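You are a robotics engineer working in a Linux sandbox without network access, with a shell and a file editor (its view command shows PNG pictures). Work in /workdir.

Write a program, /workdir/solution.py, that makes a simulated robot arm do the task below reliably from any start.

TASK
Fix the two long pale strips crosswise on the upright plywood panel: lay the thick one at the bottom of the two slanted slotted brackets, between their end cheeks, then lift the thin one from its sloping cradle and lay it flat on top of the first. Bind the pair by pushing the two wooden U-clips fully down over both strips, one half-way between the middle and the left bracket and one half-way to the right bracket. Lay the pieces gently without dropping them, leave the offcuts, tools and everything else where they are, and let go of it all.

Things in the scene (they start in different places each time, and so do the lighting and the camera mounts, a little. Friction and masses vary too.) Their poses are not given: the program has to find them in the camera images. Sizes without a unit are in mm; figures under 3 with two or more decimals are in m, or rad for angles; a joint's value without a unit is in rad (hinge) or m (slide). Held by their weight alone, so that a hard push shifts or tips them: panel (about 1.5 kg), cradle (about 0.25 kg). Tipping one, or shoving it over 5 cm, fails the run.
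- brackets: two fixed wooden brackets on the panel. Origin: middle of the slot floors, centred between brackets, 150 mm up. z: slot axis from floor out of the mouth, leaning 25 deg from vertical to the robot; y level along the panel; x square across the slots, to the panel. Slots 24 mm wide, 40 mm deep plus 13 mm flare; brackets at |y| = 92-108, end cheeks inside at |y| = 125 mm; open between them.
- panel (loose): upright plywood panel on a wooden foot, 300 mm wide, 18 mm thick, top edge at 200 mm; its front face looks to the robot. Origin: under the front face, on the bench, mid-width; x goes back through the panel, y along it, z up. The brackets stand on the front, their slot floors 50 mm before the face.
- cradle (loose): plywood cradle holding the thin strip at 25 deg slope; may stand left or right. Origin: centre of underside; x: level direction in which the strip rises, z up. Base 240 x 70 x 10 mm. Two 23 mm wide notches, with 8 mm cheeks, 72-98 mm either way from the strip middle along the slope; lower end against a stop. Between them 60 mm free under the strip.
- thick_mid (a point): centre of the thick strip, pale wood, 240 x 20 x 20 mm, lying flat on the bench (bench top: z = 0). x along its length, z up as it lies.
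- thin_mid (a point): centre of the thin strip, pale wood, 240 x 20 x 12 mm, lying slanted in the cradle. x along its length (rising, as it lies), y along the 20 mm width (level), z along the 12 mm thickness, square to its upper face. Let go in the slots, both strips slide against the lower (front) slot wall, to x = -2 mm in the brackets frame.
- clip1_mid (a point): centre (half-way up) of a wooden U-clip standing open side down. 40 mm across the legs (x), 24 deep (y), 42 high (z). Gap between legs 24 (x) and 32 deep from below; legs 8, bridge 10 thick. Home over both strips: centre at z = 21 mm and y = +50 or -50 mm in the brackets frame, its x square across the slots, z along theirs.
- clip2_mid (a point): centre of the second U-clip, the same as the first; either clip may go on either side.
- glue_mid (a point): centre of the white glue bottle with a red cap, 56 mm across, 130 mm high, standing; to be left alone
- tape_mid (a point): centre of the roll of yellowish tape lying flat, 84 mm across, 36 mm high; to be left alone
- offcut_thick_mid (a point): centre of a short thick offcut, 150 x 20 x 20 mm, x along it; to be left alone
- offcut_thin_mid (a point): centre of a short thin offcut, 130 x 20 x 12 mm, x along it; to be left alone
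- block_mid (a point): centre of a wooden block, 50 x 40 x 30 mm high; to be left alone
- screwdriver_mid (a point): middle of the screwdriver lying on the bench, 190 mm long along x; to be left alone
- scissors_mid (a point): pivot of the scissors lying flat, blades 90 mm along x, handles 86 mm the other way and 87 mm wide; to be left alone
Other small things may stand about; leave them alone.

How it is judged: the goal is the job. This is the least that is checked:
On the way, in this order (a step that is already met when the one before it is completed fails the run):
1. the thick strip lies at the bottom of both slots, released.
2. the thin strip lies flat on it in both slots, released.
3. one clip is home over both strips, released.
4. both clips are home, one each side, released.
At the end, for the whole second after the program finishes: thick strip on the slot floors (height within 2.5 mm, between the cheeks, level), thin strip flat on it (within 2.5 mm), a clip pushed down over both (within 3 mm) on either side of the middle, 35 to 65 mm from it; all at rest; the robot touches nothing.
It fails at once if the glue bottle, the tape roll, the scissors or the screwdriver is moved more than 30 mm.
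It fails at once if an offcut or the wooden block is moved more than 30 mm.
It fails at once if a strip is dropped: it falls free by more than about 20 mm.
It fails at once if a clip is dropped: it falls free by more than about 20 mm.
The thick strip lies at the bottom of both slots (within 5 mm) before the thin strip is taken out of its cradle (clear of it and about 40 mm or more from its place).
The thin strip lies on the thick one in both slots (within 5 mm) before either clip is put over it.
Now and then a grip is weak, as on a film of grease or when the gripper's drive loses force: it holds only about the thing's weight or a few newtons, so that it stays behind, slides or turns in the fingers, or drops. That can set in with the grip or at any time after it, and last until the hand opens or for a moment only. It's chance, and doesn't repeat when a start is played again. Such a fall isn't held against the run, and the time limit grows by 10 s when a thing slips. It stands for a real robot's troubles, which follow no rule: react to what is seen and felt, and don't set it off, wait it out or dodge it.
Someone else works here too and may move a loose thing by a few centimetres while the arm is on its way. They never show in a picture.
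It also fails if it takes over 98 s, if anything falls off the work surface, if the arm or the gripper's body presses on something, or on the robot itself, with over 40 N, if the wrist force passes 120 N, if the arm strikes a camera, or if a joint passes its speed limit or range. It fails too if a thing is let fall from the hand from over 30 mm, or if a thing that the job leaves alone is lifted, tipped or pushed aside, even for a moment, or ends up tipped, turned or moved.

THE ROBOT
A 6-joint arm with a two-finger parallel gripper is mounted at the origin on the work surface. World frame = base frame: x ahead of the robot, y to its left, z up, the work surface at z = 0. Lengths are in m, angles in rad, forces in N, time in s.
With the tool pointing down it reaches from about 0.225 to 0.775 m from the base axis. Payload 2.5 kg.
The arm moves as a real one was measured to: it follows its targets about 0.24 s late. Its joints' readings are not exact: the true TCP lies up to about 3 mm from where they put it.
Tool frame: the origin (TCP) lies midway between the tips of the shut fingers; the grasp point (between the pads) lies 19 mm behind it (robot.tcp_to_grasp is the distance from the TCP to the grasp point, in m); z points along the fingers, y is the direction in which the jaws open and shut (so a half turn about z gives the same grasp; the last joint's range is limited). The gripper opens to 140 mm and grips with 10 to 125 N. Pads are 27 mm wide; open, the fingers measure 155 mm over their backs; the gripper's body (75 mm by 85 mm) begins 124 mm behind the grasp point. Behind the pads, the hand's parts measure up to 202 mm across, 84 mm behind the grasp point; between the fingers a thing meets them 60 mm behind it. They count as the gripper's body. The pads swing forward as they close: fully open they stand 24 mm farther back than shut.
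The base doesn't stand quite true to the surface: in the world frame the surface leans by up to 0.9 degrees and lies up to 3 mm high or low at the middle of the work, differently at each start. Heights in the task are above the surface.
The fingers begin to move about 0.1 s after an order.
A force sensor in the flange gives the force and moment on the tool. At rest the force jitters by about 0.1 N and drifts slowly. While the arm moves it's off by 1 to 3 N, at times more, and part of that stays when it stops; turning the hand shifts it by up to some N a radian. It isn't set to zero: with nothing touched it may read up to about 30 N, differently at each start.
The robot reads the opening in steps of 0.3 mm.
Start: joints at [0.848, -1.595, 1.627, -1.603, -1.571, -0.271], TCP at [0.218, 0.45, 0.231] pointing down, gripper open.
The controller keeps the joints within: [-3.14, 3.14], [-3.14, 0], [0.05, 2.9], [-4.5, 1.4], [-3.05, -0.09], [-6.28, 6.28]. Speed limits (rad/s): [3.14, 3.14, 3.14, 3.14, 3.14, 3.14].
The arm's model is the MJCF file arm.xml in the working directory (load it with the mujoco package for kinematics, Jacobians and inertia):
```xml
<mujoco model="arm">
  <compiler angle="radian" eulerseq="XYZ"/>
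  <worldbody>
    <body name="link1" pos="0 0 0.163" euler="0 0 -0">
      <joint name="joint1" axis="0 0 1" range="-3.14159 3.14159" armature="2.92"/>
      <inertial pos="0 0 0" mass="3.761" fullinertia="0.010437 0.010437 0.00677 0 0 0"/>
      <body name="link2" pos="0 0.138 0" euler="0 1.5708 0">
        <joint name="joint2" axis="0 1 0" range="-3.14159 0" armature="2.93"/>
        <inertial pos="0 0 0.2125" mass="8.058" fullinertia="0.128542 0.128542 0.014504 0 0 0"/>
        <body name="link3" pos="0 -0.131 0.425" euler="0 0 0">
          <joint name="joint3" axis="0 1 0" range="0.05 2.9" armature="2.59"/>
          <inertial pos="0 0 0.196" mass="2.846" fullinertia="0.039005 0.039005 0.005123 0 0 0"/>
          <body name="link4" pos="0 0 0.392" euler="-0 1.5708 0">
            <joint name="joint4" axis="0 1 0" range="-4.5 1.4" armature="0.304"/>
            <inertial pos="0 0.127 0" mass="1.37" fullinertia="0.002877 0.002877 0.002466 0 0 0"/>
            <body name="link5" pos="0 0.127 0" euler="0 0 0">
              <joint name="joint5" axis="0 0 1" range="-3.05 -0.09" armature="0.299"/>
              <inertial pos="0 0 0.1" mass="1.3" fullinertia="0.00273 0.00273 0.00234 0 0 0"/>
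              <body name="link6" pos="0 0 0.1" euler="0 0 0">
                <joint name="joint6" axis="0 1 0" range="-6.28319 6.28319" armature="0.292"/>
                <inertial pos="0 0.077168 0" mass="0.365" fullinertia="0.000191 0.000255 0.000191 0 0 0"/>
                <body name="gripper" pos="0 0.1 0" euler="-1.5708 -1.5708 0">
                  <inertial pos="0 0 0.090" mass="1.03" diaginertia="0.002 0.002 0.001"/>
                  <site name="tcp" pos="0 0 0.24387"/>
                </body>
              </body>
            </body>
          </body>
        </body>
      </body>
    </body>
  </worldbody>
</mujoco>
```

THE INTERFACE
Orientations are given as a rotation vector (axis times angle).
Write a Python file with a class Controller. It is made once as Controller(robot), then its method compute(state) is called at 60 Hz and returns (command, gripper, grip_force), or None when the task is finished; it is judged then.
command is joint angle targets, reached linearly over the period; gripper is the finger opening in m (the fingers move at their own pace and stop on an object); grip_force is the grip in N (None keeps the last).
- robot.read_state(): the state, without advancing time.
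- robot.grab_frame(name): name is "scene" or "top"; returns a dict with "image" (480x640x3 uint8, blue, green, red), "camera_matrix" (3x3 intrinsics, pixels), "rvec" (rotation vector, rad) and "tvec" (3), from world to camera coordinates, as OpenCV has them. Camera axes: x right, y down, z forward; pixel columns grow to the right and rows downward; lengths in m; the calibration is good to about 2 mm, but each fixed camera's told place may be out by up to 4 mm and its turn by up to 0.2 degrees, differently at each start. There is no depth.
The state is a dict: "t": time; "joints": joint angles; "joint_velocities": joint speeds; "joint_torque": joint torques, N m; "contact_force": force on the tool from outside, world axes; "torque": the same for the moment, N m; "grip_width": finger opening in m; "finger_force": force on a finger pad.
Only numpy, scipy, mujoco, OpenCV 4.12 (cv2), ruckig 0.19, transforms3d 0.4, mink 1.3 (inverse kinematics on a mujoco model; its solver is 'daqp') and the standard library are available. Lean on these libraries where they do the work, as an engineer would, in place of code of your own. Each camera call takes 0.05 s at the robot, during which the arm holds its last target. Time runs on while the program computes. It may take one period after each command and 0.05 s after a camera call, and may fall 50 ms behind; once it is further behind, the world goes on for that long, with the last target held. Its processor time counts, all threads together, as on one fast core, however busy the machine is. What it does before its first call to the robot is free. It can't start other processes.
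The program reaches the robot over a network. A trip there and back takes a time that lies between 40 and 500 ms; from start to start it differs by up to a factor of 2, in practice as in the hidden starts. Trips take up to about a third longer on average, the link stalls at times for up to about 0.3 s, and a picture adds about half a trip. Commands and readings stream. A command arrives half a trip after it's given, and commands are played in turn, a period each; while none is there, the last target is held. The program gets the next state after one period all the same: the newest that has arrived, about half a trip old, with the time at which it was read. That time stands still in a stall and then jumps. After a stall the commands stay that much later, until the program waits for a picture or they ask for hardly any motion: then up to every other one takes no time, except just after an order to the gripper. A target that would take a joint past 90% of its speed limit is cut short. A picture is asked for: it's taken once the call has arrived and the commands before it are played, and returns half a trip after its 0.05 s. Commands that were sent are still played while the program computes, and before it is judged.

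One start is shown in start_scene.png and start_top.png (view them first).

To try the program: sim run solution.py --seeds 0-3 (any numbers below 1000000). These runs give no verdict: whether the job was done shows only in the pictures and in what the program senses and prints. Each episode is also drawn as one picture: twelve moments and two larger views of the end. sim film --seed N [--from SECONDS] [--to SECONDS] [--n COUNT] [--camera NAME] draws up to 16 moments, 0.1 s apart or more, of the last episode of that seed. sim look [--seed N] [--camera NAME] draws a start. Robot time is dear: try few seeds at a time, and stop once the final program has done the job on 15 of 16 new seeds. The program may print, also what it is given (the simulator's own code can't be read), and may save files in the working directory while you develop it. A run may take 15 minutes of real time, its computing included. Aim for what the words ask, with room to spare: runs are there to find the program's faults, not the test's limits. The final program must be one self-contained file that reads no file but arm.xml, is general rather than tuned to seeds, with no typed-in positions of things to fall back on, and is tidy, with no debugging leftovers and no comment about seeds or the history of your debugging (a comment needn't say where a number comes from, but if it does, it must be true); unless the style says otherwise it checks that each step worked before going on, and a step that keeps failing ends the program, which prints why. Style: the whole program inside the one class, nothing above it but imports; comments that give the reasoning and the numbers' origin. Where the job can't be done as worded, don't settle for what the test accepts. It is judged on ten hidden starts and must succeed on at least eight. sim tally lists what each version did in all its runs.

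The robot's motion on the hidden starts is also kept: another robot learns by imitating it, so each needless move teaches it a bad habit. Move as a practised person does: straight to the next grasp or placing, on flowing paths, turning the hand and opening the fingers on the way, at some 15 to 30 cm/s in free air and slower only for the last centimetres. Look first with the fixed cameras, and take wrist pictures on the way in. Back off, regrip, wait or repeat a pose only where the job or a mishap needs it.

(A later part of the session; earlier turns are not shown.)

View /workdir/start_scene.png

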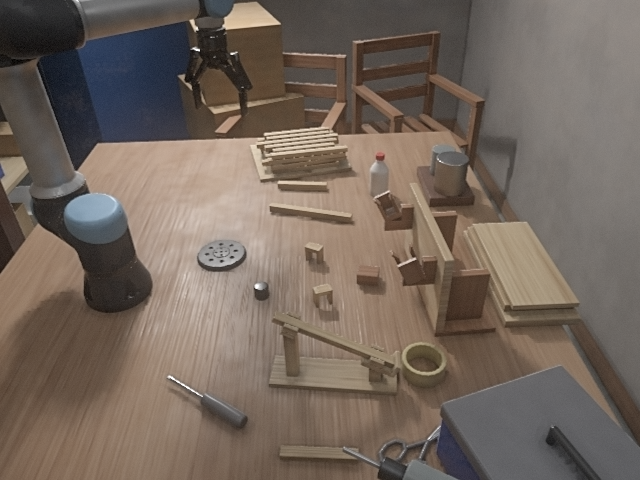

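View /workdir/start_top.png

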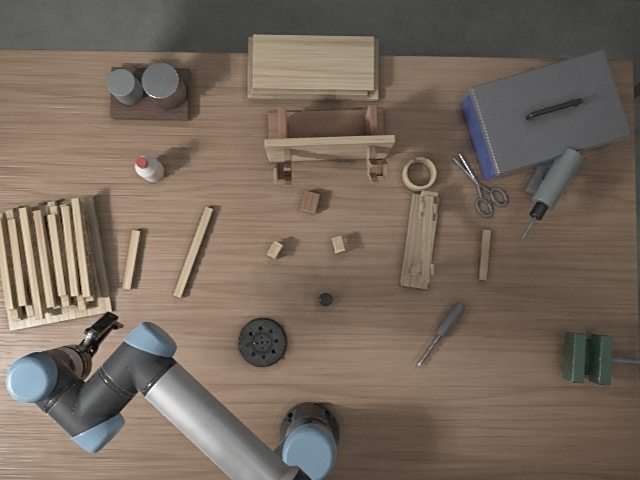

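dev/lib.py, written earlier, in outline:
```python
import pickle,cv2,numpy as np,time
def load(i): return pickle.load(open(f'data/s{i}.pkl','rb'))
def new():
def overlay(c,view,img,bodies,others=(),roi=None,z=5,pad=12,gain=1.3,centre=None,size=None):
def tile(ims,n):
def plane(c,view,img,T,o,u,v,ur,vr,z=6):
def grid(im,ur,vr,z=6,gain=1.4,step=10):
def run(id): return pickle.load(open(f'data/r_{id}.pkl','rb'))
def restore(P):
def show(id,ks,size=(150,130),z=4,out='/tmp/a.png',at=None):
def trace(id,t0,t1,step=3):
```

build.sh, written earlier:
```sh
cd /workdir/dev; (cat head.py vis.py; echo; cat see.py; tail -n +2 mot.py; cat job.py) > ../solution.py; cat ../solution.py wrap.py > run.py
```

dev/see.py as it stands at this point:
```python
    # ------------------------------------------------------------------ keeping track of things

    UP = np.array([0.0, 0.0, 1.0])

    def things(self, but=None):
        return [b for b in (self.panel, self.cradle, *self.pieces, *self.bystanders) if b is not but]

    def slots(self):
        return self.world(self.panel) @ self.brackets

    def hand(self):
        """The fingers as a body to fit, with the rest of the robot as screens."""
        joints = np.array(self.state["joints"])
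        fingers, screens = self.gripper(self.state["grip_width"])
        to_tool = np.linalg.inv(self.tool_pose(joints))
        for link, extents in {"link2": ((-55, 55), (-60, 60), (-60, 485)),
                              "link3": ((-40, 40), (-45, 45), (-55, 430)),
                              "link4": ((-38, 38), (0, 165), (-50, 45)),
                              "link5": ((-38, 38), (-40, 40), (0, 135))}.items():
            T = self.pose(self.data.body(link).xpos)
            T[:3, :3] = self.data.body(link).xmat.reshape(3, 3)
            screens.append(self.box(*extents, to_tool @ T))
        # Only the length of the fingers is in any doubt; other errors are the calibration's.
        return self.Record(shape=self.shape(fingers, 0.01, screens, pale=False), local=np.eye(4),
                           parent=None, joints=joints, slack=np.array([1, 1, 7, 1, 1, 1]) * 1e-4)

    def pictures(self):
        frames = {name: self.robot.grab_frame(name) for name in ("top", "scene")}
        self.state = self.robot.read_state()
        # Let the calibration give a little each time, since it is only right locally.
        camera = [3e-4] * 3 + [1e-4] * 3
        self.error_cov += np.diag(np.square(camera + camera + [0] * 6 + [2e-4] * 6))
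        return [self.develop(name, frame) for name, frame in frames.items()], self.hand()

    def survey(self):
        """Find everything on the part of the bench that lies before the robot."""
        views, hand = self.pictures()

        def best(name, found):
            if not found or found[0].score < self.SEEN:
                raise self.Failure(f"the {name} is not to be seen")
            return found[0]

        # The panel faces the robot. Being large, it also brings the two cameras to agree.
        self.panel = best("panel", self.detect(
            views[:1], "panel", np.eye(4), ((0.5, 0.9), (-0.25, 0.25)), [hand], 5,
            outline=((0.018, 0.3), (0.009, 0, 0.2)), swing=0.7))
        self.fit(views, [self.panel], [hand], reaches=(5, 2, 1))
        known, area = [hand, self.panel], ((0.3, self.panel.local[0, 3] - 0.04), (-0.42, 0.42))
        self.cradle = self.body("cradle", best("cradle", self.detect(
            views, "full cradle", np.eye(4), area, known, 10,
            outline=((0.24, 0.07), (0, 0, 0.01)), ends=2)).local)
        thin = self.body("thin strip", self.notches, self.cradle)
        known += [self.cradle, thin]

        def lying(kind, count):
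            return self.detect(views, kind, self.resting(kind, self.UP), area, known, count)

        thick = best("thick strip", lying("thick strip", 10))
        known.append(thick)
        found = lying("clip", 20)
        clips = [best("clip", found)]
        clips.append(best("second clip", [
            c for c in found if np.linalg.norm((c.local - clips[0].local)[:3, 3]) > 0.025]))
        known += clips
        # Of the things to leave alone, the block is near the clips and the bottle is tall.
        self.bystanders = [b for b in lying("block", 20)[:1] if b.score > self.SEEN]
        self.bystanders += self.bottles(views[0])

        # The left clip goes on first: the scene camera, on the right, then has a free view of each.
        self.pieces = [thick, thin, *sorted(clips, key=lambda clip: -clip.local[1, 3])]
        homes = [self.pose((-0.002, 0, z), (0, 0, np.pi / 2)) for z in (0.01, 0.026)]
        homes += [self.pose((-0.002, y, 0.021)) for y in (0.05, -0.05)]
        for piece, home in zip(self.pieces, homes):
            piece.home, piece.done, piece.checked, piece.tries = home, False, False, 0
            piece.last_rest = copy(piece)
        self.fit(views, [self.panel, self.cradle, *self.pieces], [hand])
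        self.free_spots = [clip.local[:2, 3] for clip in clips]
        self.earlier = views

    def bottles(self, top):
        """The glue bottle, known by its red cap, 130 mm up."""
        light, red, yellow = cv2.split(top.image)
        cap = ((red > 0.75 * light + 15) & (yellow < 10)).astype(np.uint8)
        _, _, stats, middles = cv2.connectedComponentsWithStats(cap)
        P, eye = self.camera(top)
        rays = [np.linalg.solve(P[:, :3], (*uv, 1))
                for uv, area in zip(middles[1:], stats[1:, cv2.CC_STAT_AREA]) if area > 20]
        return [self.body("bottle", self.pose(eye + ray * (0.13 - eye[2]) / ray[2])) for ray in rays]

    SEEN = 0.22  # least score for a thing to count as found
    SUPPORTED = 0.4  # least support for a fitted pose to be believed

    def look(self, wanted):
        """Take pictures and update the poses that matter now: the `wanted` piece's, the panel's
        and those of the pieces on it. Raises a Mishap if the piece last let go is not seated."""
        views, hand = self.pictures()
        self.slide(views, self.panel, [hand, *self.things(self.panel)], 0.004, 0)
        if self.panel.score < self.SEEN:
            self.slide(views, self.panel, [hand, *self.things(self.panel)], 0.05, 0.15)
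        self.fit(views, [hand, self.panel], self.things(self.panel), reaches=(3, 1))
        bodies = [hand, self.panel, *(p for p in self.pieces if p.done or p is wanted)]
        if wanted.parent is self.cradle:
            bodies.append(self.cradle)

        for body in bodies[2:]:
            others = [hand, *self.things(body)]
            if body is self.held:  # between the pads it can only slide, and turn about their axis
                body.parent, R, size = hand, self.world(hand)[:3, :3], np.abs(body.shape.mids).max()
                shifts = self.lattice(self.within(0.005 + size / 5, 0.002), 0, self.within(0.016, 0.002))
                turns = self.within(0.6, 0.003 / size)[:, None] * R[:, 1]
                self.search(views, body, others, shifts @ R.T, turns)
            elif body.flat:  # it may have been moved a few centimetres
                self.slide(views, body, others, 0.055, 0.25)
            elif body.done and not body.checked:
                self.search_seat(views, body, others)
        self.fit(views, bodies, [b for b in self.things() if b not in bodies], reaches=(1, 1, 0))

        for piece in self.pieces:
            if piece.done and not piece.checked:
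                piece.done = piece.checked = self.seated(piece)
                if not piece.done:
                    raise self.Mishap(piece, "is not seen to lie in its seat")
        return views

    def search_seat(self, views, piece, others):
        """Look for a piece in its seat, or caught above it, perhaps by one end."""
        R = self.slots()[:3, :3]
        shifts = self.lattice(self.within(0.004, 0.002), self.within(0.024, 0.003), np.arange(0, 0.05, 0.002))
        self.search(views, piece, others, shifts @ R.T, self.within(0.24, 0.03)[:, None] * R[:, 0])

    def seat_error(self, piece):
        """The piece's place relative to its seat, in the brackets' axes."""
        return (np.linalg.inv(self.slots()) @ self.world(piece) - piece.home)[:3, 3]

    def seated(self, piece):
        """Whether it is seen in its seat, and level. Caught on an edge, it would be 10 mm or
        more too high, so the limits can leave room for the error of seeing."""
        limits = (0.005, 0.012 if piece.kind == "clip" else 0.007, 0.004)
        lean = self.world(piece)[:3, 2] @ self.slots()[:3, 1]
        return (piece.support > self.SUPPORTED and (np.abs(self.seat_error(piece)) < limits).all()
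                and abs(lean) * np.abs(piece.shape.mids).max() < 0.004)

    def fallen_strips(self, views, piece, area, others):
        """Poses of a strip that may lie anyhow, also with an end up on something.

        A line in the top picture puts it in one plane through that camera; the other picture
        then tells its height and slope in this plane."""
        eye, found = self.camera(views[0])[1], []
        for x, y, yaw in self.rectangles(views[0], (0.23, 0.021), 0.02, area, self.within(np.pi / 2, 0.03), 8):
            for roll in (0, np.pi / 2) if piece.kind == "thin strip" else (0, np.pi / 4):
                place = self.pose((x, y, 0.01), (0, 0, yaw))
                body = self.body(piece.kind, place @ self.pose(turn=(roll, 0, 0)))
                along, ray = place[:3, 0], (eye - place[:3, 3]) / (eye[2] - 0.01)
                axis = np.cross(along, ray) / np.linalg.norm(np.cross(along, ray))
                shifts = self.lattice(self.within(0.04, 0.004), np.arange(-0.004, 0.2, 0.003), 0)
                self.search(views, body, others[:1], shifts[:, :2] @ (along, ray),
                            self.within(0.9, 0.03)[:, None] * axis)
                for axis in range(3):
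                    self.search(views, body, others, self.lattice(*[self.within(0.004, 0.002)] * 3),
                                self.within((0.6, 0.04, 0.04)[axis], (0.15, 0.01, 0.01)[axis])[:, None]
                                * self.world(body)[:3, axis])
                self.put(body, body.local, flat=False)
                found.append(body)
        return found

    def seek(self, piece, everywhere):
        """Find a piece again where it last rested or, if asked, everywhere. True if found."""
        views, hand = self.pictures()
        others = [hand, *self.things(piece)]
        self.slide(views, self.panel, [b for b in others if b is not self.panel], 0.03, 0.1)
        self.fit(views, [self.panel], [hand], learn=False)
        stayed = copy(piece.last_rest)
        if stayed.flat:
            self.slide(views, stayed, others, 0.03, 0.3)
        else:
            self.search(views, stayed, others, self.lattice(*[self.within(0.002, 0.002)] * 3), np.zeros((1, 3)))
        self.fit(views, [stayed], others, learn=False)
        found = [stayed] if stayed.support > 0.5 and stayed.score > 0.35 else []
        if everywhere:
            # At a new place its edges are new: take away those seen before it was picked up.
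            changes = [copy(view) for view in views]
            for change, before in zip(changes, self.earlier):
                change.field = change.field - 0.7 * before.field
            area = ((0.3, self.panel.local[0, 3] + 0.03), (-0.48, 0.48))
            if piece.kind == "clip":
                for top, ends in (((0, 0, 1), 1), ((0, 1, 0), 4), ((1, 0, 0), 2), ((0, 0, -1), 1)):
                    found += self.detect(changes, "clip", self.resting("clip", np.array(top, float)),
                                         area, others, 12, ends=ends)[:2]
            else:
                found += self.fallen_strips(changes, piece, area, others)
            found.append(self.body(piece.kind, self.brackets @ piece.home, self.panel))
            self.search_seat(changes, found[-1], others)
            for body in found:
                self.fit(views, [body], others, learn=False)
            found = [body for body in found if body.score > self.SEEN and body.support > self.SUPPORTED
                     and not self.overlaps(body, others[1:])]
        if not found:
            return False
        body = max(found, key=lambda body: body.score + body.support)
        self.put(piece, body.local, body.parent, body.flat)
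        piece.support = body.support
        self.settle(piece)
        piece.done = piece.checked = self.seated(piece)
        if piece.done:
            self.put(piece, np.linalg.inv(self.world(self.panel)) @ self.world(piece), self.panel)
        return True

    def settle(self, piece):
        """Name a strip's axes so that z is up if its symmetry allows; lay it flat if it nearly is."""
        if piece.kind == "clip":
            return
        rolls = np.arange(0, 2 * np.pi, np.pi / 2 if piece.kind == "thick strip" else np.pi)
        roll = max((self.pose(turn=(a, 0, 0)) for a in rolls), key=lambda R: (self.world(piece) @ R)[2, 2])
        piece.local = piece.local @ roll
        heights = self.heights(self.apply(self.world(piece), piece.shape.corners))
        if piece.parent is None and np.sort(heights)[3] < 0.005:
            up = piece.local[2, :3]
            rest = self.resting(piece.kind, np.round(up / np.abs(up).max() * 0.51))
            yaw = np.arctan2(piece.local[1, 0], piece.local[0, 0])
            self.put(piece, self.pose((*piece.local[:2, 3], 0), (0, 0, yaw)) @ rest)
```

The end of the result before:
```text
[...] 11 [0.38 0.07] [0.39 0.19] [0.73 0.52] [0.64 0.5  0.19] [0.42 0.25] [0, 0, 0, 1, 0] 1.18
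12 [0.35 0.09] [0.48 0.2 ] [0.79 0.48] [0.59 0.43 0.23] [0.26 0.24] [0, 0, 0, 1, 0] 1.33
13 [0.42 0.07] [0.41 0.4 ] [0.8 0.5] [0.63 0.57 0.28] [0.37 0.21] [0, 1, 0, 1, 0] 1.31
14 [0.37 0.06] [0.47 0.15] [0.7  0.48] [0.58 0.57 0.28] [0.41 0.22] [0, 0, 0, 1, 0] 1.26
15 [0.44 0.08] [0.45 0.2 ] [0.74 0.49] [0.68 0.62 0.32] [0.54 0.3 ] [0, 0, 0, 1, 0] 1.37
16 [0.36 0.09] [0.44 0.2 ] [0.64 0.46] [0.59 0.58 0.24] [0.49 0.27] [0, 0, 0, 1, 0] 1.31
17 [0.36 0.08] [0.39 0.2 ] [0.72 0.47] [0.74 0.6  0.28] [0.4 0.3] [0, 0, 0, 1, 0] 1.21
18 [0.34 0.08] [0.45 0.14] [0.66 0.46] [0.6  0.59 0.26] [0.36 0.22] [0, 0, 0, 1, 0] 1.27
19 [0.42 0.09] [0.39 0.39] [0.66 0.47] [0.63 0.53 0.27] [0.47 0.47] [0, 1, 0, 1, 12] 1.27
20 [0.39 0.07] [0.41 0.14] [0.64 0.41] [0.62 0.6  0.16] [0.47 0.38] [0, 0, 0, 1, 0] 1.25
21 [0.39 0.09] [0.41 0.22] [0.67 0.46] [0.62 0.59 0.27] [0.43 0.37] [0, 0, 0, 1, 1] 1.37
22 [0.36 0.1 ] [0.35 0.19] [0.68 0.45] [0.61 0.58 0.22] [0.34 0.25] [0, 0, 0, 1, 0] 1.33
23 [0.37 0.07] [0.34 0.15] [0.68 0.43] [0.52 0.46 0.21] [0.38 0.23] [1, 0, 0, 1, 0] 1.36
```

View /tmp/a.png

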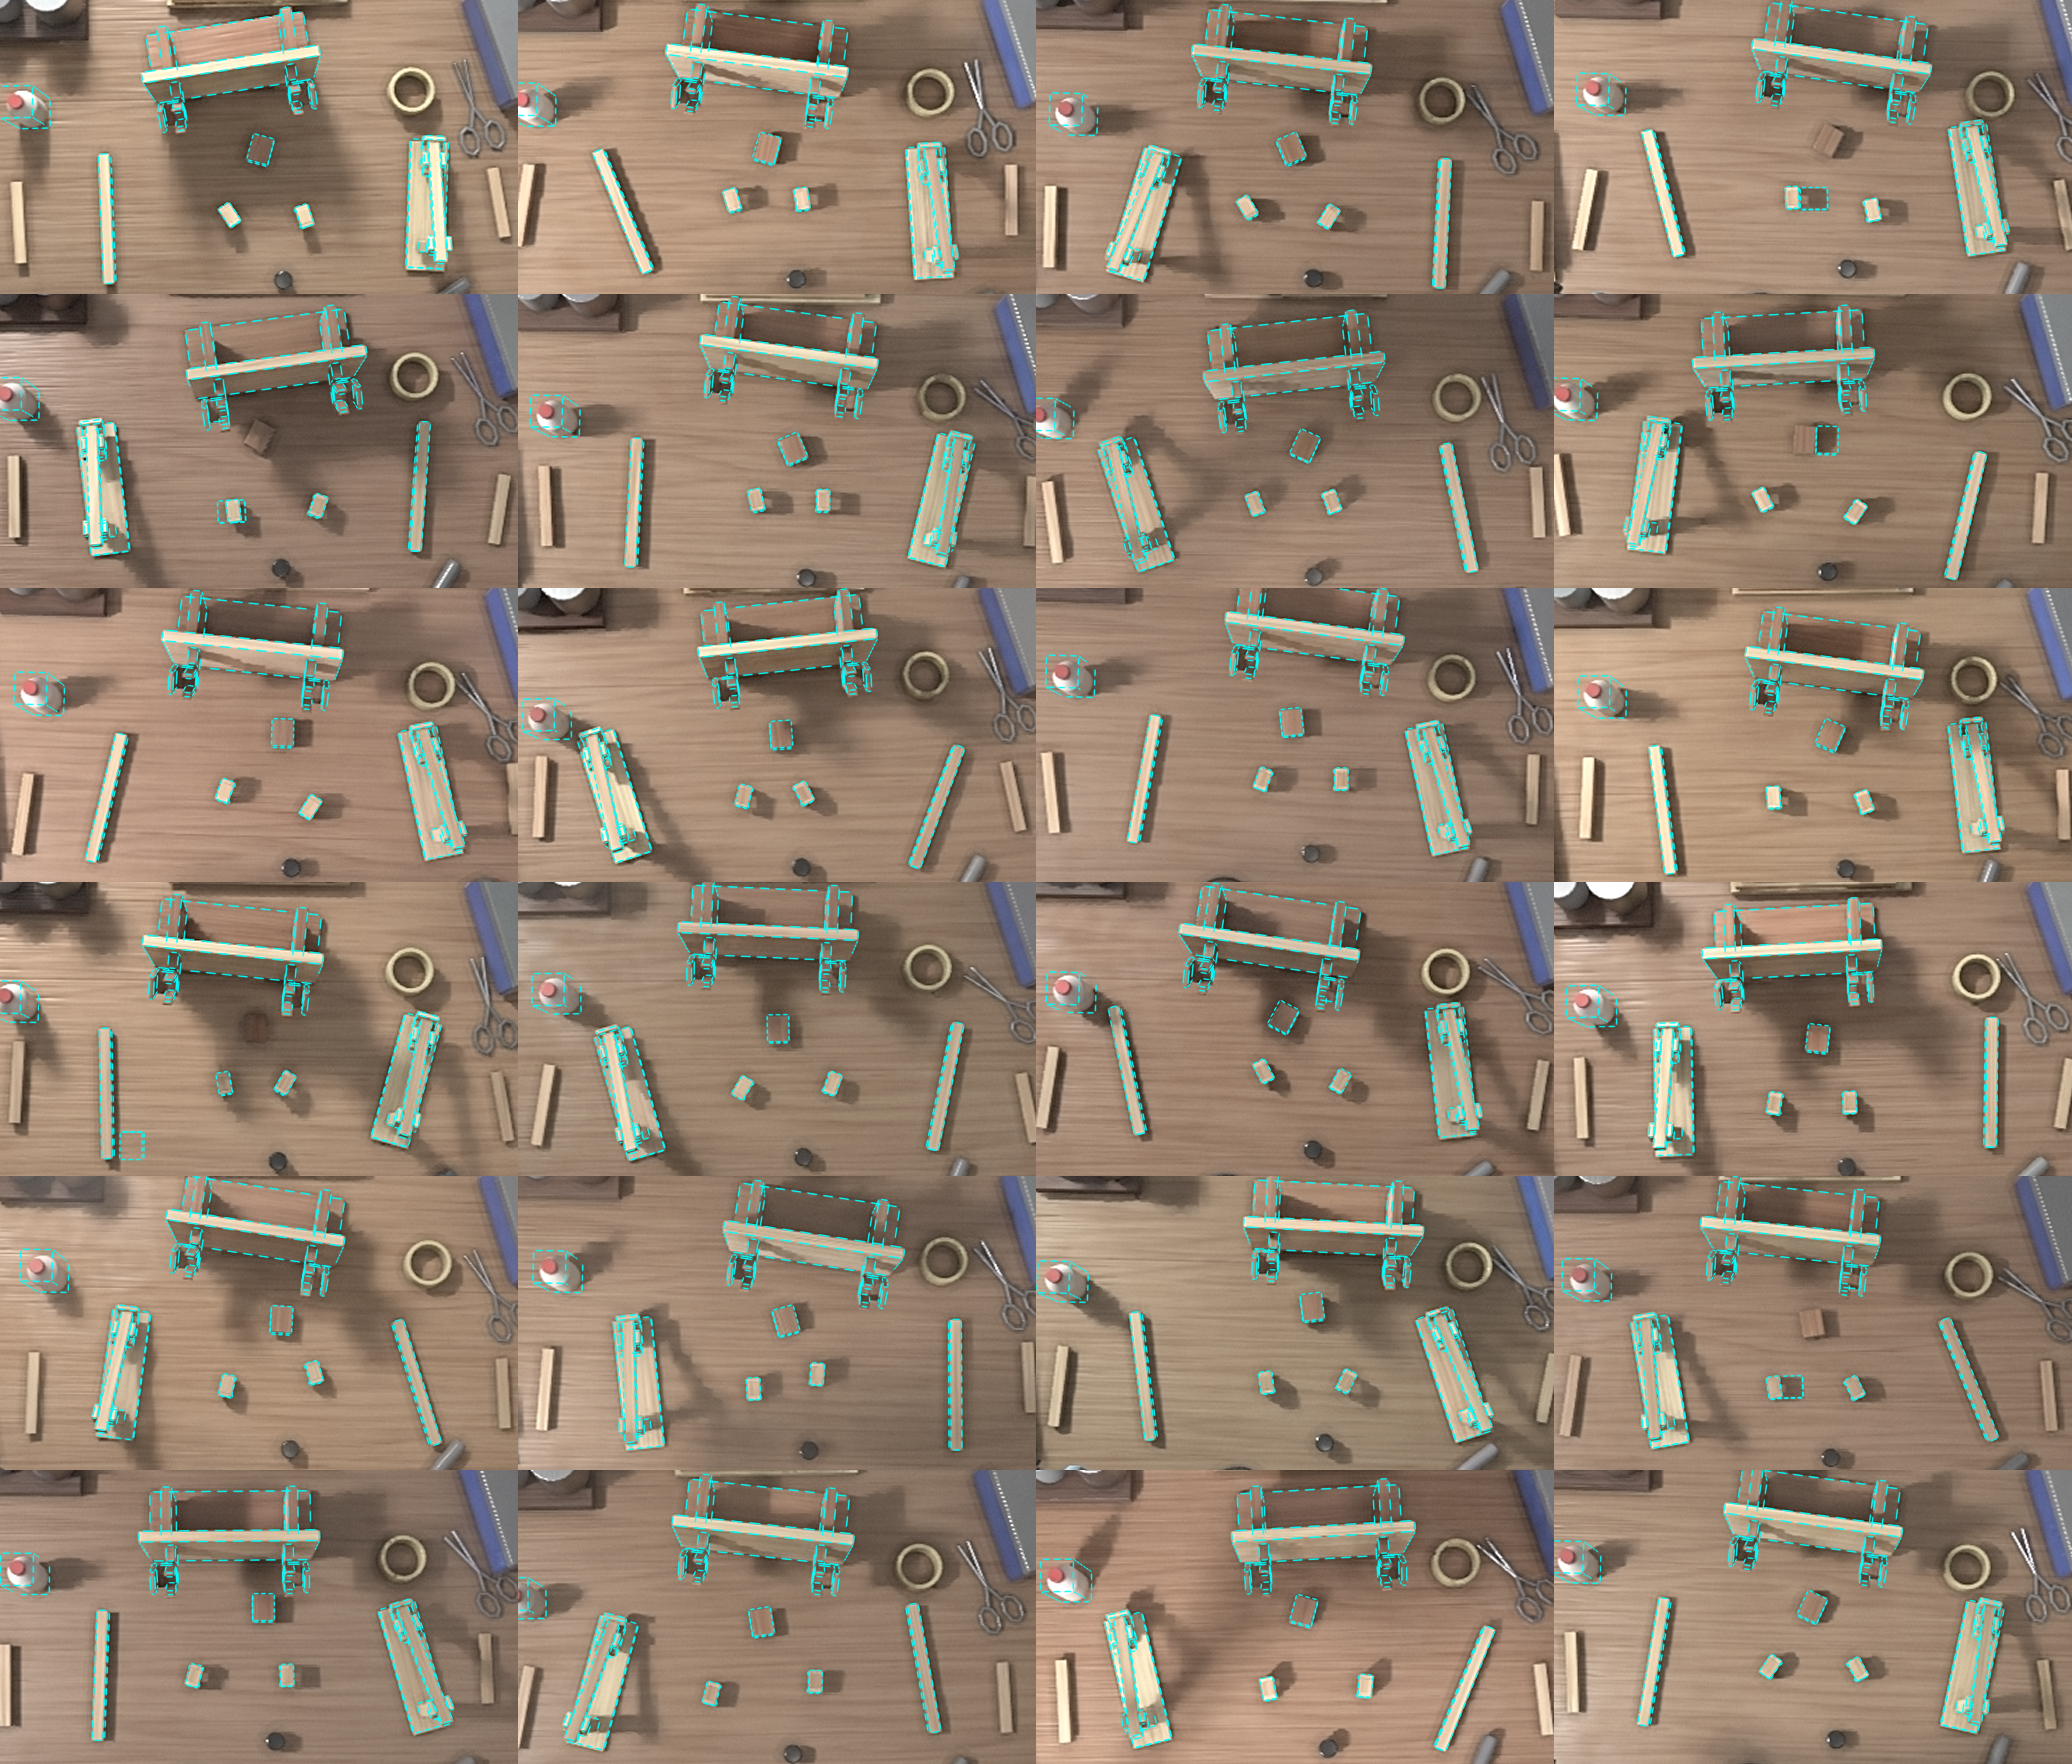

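```bash
cd /workdir/dev; python - <<'E'
s=open('see.py').read()
s=s.replace('''        self.bystanders = [b for b in lying("block", 20)[:1] if b.score > self.SEEN]
''','''        # Shadows have outlines like the block's, but it is of a redder wood than the bench.
        self.bystanders = [block for block in lying("block", 30)
                           if block.score > self.SEEN and self.redness(views[0], block) > 0.03][:1]
''').replace('''    def bottles(self''','''    def redness(self, top, body):
        """How much redder a small thing's top is than the bench around it, for its brightness."""
        P, ratios = self.camera(top)[0], []
        for reach in (0.012, 0.07):
            grid = self.within(reach, reach / 3)
            uv = self.project(P, self.apply(self.world(body), self.lattice(grid, grid, body.local[2, 3])))
            colour = cv2.remap(top.image, uv[None].astype(np.float32), None, cv2.INTER_LINEAR)[0]
            ratios.append(np.median(colour[:, 1] / (colour[:, 0] + 1)))
        return ratios[0] - ratios[1]

    def bottles(self''')
open('see.py','w').write(s)
E
sh build.sh; cat > t7.py <<'E'
from lib import *
class R:
    def __init__(s,d): s.d=d
    def read_state(s): return s.d['state']
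    def grab_frame(s,n): return s.d[n]
for i in range(24):
    c=Controller(R(load(i)));red=c.redness;o=[]
    def spy(t,b):
        r=red(t,b);o.append('%.2f/%.3f(%d,%d)'%(b.score,r,*(b.local[:2,3]*1000)));return r
    c.redness=spy;c.survey();print(i,*o[:5])
E
OMP_NUM_THREADS=1 python t7.py
```

```text
0 0.40/0.090(576,4) 0.25/-0.020(360,302) 0.24/-0.088(463,76) 0.22/0.002(602,420)
1 0.38/0.117(573,14) 0.35/0.053(484,-85) 0.33/0.024(484,40) 0.29/-0.063(481,-59) 0.26/-0.116(480,-51)
2 0.40/0.115(576,8) 0.23/0.012(536,-292)
3 0.41/0.032(462,25) 0.36/0.042(572,1) 0.33/-0.066(462,63) 0.29/-0.194(371,270) 0.27/0.004(484,-115)
4 0.35/-0.177(440,53) 0.34/-0.002(578,0) 0.23/-0.005(596,258) 0.22/-0.150(442,268)
5 0.33/0.104(572,-7) 0.32/-0.059(476,-73) 0.29/-0.008(476,-36) 0.27/0.014(476,-101) 0.24/0.000(569,-52)
6 0.39/0.107(574,-18)
7 0.44/0.035(580,-30) 0.43/0.081(582,10) 0.30/-0.086(580,272) 0.29/-0.140(527,261) 0.25/-0.148(378,275)
8 0.40/-0.013(580,-15) 0.33/0.040(580,-54) 0.23/-0.136(560,-420)
9 0.37/0.099(584,-3) 0.29/0.000(451,36) 0.25/-0.004(483,392) 0.23/0.005(472,82) 0.22/-0.004(483,392)
10 0.47/0.108(580,6) 0.36/0.014(477,-125) 0.33/0.020(582,-34) 0.25/-0.038(476,-91) 0.24/-0.004(476,-102)
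11 0.42/0.080(578,-11) 0.25/0.019(496,-352) 0.24/-0.156(341,278) 0.22/-0.143(461,94)
12 0.26/0.010(364,232) 0.24/-0.010(456,397) 0.24/-0.002(466,236) 0.24/0.008(363,232) 0.24/-0.115(366,272)
13 0.37/0.102(574,8)
14 0.41/0.008(574,24)
15 0.54/0.129(574,12) 0.30/-0.142(521,266) 0.26/-0.017(456,108) 0.25/-0.012(580,336) 0.23/-0.029(453,-31)
16 0.49/0.090(573,-17) 0.27/-0.042(452,94)
17 0.40/0.036(570,12) 0.30/-0.093(472,-45) 0.26/-0.075(444,69) 0.25/-0.011(444,82) 0.25/-0.090(493,272)
18 0.36/0.150(588,-6) 0.25/-0.013(444,88)
19 0.47/0.016(464,40) 0.47/0.089(581,0) 0.32/0.025(582,-27) 0.28/-0.194(436,257) 0.28/0.014(468,36)
20 0.47/0.143(582,-19) 0.38/0.004(456,-99) 0.33/-0.060(456,-64) 0.33/0.010(578,-58) 0.30/-0.065(456,-63)
21 0.43/0.109(580,18) 0.37/-0.001(450,91) 0.28/-0.005(440,268) 0.26/0.016(475,-110) 0.26/0.022(468,-103)
22 0.34/0.065(584,5) 0.25/0.016(456,397) 0.25/0.013(456,397) 0.23/-0.049(442,84) 0.22/0.000(408,396)
23 0.38/0.114(580,12) 0.23/0.010(497,409) 0.23/0.020(368,-324)
```

```bash
cd /workdir/dev; python - <<'E'
s=open('see.py').read()
a=s.index("        # Shadows have outlines");b=s.index("        self.bystanders += self.bottles")
s=s[:a]+'''        # Shadows, the clips' above all, have outlines like the block's; but its wood is redder.
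        blocks = [block for block in lying("block", 20)
                  if min(np.linalg.norm((block.local - clip.local)[:3, 3]) for clip in clips) > 0.055]
        for block in blocks:
            block.score += 2 * self.redness(views[0], block)
        self.bystanders = [b for b in sorted(blocks, key=lambda b: -b.score)[:1] if b.score > 1.5 * self.SEEN]
'''+s[b:]
open('see.py','w').write(s)
E
sh build.sh; cd ..; sim run dev/run.py --seeds 3-6
```

```text
seed 3: ran (37.02 s, 2.2 s of it while the program computed)
  peaks (forces smoothed over 0.04 s; joint_speed as a share of its limit): {'wrist_N': 12.39, 'joint_speed': 0.52}; upsets: ['thick_strip was moved 25 mm at 2.3 s']
  printed:
    log 254671
    0.3 survey panel 0.66 cradle 0.59 thick 0.73 thin 0.73 clip 0.75 clip 0.72 block 0.00 bottle 0.00
    3.7 #1 pick thick cpu0.10 pan 0.44/0.67 0.62/0.74 d [-9.6 22.6  0.1] [ 0.   0.  -0.1]
    8.1 #2 carry thick cpu0.08 pan 0.42/0.67 0.56/0.68 d [-1.2 -0.  -0.6] [ 0.   0.1 -0.1]
    10.2    lower True gap -0.3 My 0.00..0.09 Fz 0.5 6.4
    13.0 #3 pick thin cpu0.19 pan 0.39/0.66 0.00/0.76 d [ 2.6  1.2 -0.9] [ 0.1 -0.1 -0. ] | thick 0.80 [-0.1  0.1 -0. ]
    17.2 #4 carry thin cpu0.08 pan 0.39/0.67 0.59/0.72 d [-1.9 -0.  -2. ] [-0.   0.9  0. ] | thick 0.75 [ 0.5 -0.3 -0.4]
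    18.8    lower True gap 1.8 My -0.03..0.01 Fz 2.5 4.9
    20.9 #5 pick clip cpu0.10 pan 0.39/0.66 0.53/0.72 d [2.7 0.6 0.1] [ 0.  -0.  -1.1] | thick 0.64 [-0.3 -0.2 -0.2] | thin 0.70 [ 0.2 -0.   0. ]
    24.4 #6 carry clip cpu0.07 pan 0.39/0.66 0.29/0.62 d [ 0.4  0.  -0.2] [-0.   0.5  0. ] | thick 0.65 [-0.3 -0.  -0.1] | thin 0.64 [ 0.2 -0.   0. ]
    26.8    lower True gap -4.3 My 0.00..0.35 Fz 4.6 4.1
    29.1 #7 pick clip cpu0.09 pan 0.42/0.65 0.46/0.65 d [2.3 1.1 0.1] [ 0.   0.  -0.5] | thin 0.68 [ 0.2 -0.3  0.1] | clip 0.76 [-1.8 -0.  -0.4]
    32.1 SAG carry clip
    32.7 #8 carry clip cpu0.07 pan 0.42/0.65 0.36/0.67 d [-1.9 -0.   3.6] [ 0.   0.5 -0. ] | thin 0.62 [ 0.4 -0.4  0.1] | clip 0.78 [-2.  -0.1 -0.6]
    34.2    lower True gap 1.2 My 0.00..0.15 Fz 1.8 4.9
    35.6 #9 after clip cpu0.07 pan 0.38/0.67 0.46/0.67 d [-0.9  0.1  1.1] [4.5 0.3 2.1] | clip 0.76 [-1.8 -0.2 -0.5] | clip 0.67 [-1.3 -0.   1.8]
seed 4: ran (36.21 s, 2.4 s of it while the program computed)
  peaks (forces smoothed over 0.04 s; joint_speed as a share of its limit): {'wrist_N': 16.63, 'joint_speed': 0.62}
  printed:
    log 289888
    0.2 survey panel 0.68 cradle 0.60 thick 0.64 thin 0.57 clip 0.67 clip 0.78 block 0.00 bottle 0.00
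    3.8 #1 pick thick cpu0.09 pan 0.46/0.68 0.63/0.69 d [4.2 1.5 1.2] [ 0.   0.  -0.1]
    8.2 #2 carry thick cpu0.08 pan 0.41/0.68 0.52/0.61 d [ 0.5 -0.  -1.6] [0.  0.4 0. ]
    10.0    lower True gap 1.4 My 0.00..0.16 Fz 0.0 1.4
    12.8 #3 pick thin cpu0.21 pan 0.46/0.69 0.00/0.61 d [2.9 0.2 1. ] [-0.1 -0.2  0.2] | thick 0.78 [ 0.2 -0.4 -0.1]
    17.1 #4 carry thin cpu0.09 pan 0.42/0.69 0.48/0.65 d [-0.4 -0.  -0.2] [-0.  -0.4  0. ] | thick 0.71 [ 0.4 -0.7 -0.1]
    18.7    lower True gap 0.6 My -0.01..0.05 Fz 2.4 6.2
    20.7 #5 pick clip cpu0.10 pan 0.46/0.70 0.43/0.64 d [ 3.9  0.2 -0.1] [ 0.  -0.  -2.4] | thick 0.59 [ 0.2 -0.6 -0. ] | thin 0.67 [ 0.4  0.2 -0. ]
    24.2 #6 carry clip cpu0.06 pan 0.43/0.69 0.24/0.63 d [2.4 0.  1.1] [-0.  -0.1 -0. ] | thick 0.66 [-0.  -0.5  0. ] | thin 0.58 [0.3 0.1 0. ]
    26.1    lower True gap -1.4 My 0.00..0.08 Fz 2.5 2.3
    28.3 #7 pick clip cpu0.09 pan 0.46/0.69 0.41/0.69 d [ 3.6  0.8 -0. ] [ 0.  -0.  -0.2] | thin 0.70 [ 0.4  0.3 -0.1] | clip 0.68 [-1.6 -0.4 -0.2]
    31.7 #8 carry clip cpu0.07 pan 0.45/0.70 0.34/0.64 d [-2.8  0.  -2. ] [ 0.   0.5 -0. ] | thin 0.63 [0.4 0.2 0. ] | clip 0.69 [-1.7 -0.6 -0.4]
    33.3    lower True gap 1.5 My 0.00..0.09 Fz 1.8 3.9
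    34.7 #9 after clip cpu0.08 pan 0.42/0.70 0.32/0.59 d [-0.6  2.7 -1. ] [1.6 0.2 0.8] | clip 0.68 [-1.5 -0.6 -0. ] | clip 0.59 [-1.6  2.9 -0.3]
seed 5: ran (43.57 s, 2.29 s of it while the program computed)
  peaks (forces smoothed over 0.04 s; joint_speed as a share of its limit): {'wrist_N': 32.7, 'joint_speed': 0.57}
  printed:
    log 097504
    0.3 survey panel 0.70 cradle 0.65 thick 0.73 thin 0.71 clip 0.69 clip 0.67 block 0.00 bottle 0.00
    5.4 #1 pick thick cpu0.10 pan 0.47/0.70 0.66/0.66 d [ 2.5  0.2 -0.2] [ 0.   0.  -0.1]
    9.3 #2 carry thick cpu0.08 pan 0.41/0.70 0.54/0.73 d [-2.9 -0.  -2.6] [ 0.  -1.6 -0. ]
    11.0    lower True gap 4.0 My -0.03..0.05 Fz 1.5 3.8
    13.9 #3 pick thin cpu0.21 pan 0.41/0.70 0.00/0.69 d [ 2.4 -0.8  1.4] [-0.1 -0.  -0. ] | thick 0.76 [0.6 0.6 0.7]
    18.3 #4 carry thin cpu0.08 pan 0.41/0.71 0.58/0.63 d [-1.5 -0.1  1. ] [ 0.   0.  -0.2] | thick 0.72 [1.2 0.6 1. ]
    20.0    lower True gap 0.0 My -0.09..0.00 Fz 2.5 1.7
    22.1 #5 pick clip cpu0.09 pan 0.41/0.71 0.50/0.63 d [ 2.8  0.  -0.2] [ 0.  -0.  -2.6] | thick 0.74 [0.9 0.7 1.1] | thin 0.69 [ 0.5 -0.1  0.7]
    25.7 #6 carry clip cpu0.07 pan 0.42/0.70 0.23/0.55 d [ 4.3 -0.  -1.9] [ 0.   0.1 -0. ] | thick 0.75 [1.  0.6 1.3] | thin 0.69 [0.9 0.  1.1]
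    27.2    lower True gap 1.7 My 0.00..0.09 Fz 2.1 7.7
    29.4 #7 pick clip cpu0.09 pan 0.39/0.70 0.49/0.64 d [ 1.6 -0.7  0.1] [0.  0.  1.3] | thin 0.69 [ 0.9 -0.1  1.4] | clip 0.72 [-1.5  3.7 -0.1]
    32.9 #8 carry clip cpu0.07 pan 0.46/0.69 0.28/0.69 d [  8.5  -0.  -11.2] [ 0.1 -8.5 -0. ] | thin 0.64 [ 0.9 -0.1  1.6] | clip 0.75 [-2.3  3.9 -0.3]
    33.9 #9 carry clip cpu0.07 pan 0.45/0.70 0.38/0.65 d [1.4 0.1 4.4] [0.  8.3 0. ] | thin 0.70 [0.8 0.  1.6] | clip 0.78 [-1.6  4.  -0.3]
    35.1    lower False gap 5.5 My -0.05..0.04 Fz 0.9 -0.8
    36.1 #10 after clip cpu0.07 pan 0.44/0.70 0.35/0.65 d [-2.4 -0.1 -0.4] [ 0.  -0.4 -0. ] | thin 0.68 [ 0.7 -0.   1.5] | clip 0.82 [-3.   4.2 -0.3]
    37.4    lower False gap 5.0 My -0.04..0.02 Fz 0.0 -1.0
    38.7 #11 after clip cpu0.07 pan 0.45/0.70 0.36/0.66 d [0.5 0.1 0.1] [-0.  -0.2  0. ] | thin 0.63 [ 0.8 -0.2  1.4] | clip 0.80 [-2.7  4.1 -0.2]
    39.9    lower False gap 6.3 My 0.00..0.68 Fz 2.7 1.9
    41.0 #12 after clip cpu0.07 pan 0.42/0.70 0.39/0.65 d [ 0.2  0.1 -0.1] [ 0.  -0.2  0. ] | thin 0.63 [ 0.6 -0.1  1.2] | clip 0.78 [-2.1  4.1 -0.2]
    42.2    lower False gap 6.5 My -0.09..0.03 Fz 0.0 -1.4
    Giving up: the clip does not go into its seat.
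seed 6: ran (44.51 s, 2.62 s of it while the program computed)
  peaks (forces smoothed over 0.04 s; joint_speed as a share of its limit): {'wrist_N': 18.82, 'joint_speed': 0.65}
  printed:
    log 204807
    0.4 survey panel 0.62 cradle 0.61 thick 0.76 thin 0.63 clip 0.63 clip 0.75 block 0.00 bottle 0.00
    5.7 #1 pick thick cpu0.10 pan 0.44/0.63 0.65/0.72 d [0.7 0.4 0.3] [-0. -0.  0.]
    9.9 #2 carry thick cpu0.09 pan 0.38/0.64 0.64/0.73 d [ 0.2 -0.1 -6.2] [ 0.  0. -0.]
    11.8    lower True gap 3.0 My 0.00..0.08 Fz 2.7 4.1
    15.1 #3 pick thin cpu0.20 pan 0.41/0.63 0.00/0.64 d [4.  0.  0.3] [ 0.1 -0.1 -0. ] | thick 0.80 [ 0.4  1.  -0.4]
    17.1 SAG carry thin
    The thin strip slipped out of the fingers.
    17.5 RECOVER from carry thin
    18.2 #4 seek thin False True cpu0.09 0.65 [470.  294.1 102.7] up [ 0.4 -0.   0.9] flat False done False
    19.5 #5 pick thin cpu0.18 pan 0.42/0.63 0.00/0.65 d [0.5 0.  0.2] [ 0.1  0.1 -0.1] | thick 0.80 [ 0.4  1.2 -0.4]
    24.0 #6 carry thin cpu0.08 pan 0.37/0.64 0.62/0.78 d [-1.5 -0.1 -0.8] [-0.   0.3 -0. ] | thick 0.58 [ 0.5  0.6 -0.3]
    25.6    lower True gap 0.6 My -0.02..0.04 Fz 1.1 3.2
    27.9 #7 pick clip cpu0.10 pan 0.39/0.64 0.50/0.63 d [ 3.9  0.3 -0.2] [ 0.  -0.  -0.7] | thick 0.60 [ 0.3  0.8 -0.3] | thin 0.78 [ 0.5 -0.2  0. ]
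    31.6 #8 carry clip cpu0.07 pan 0.40/0.63 0.31/0.67 d [-0.2 -0.1  0.1] [0.  0.4 0. ] | thick 0.58 [ 0.3  0.1 -0.2] | thin 0.70 [ 0.6 -0.1  0.1]
    33.9    lower True gap -4.2 My 0.00..0.27 Fz 2.5 2.6
    36.2 #9 pick clip cpu0.09 pan 0.43/0.63 0.45/0.66 d [ 3.1 -0.2 -0. ] [0.  0.  0.7] | thin 0.83 [ 0.7 -0.1  0.1] | clip 0.72 [-0.6 -0.2 -0. ]
    39.8 #10 carry clip cpu0.06 pan 0.42/0.65 0.36/0.66 d [-2.1 -0.1 -1.8] [0.  0.1 0. ] | thin 0.79 [ 0.6 -0.1 -0. ] | clip 0.65 [-0.5 -0.1  0.7]
    41.5    lower True gap 0.8 My 0.00..0.11 Fz 2.9 4.6
    43.0 #11 after clip cpu0.08 pan 0.39/0.64 0.42/0.66 d [-0.7  2.4 -0.9] [ 3.  -0.1  1.5] | clip 0.74 [-0.7 -0.3  0.3] | clip 0.66 [-1.6  2.6 -0. ]
seed 3 drawn, picture: /workdir/pics/film_33_3.png
seed 4 drawn, picture: /workdir/pics/film_33_4.png
seed 5 drawn, picture: /workdir/pics/film_33_5.png
seed 6 drawn, picture: /workdir/pics/film_33_6.png
4 run
```

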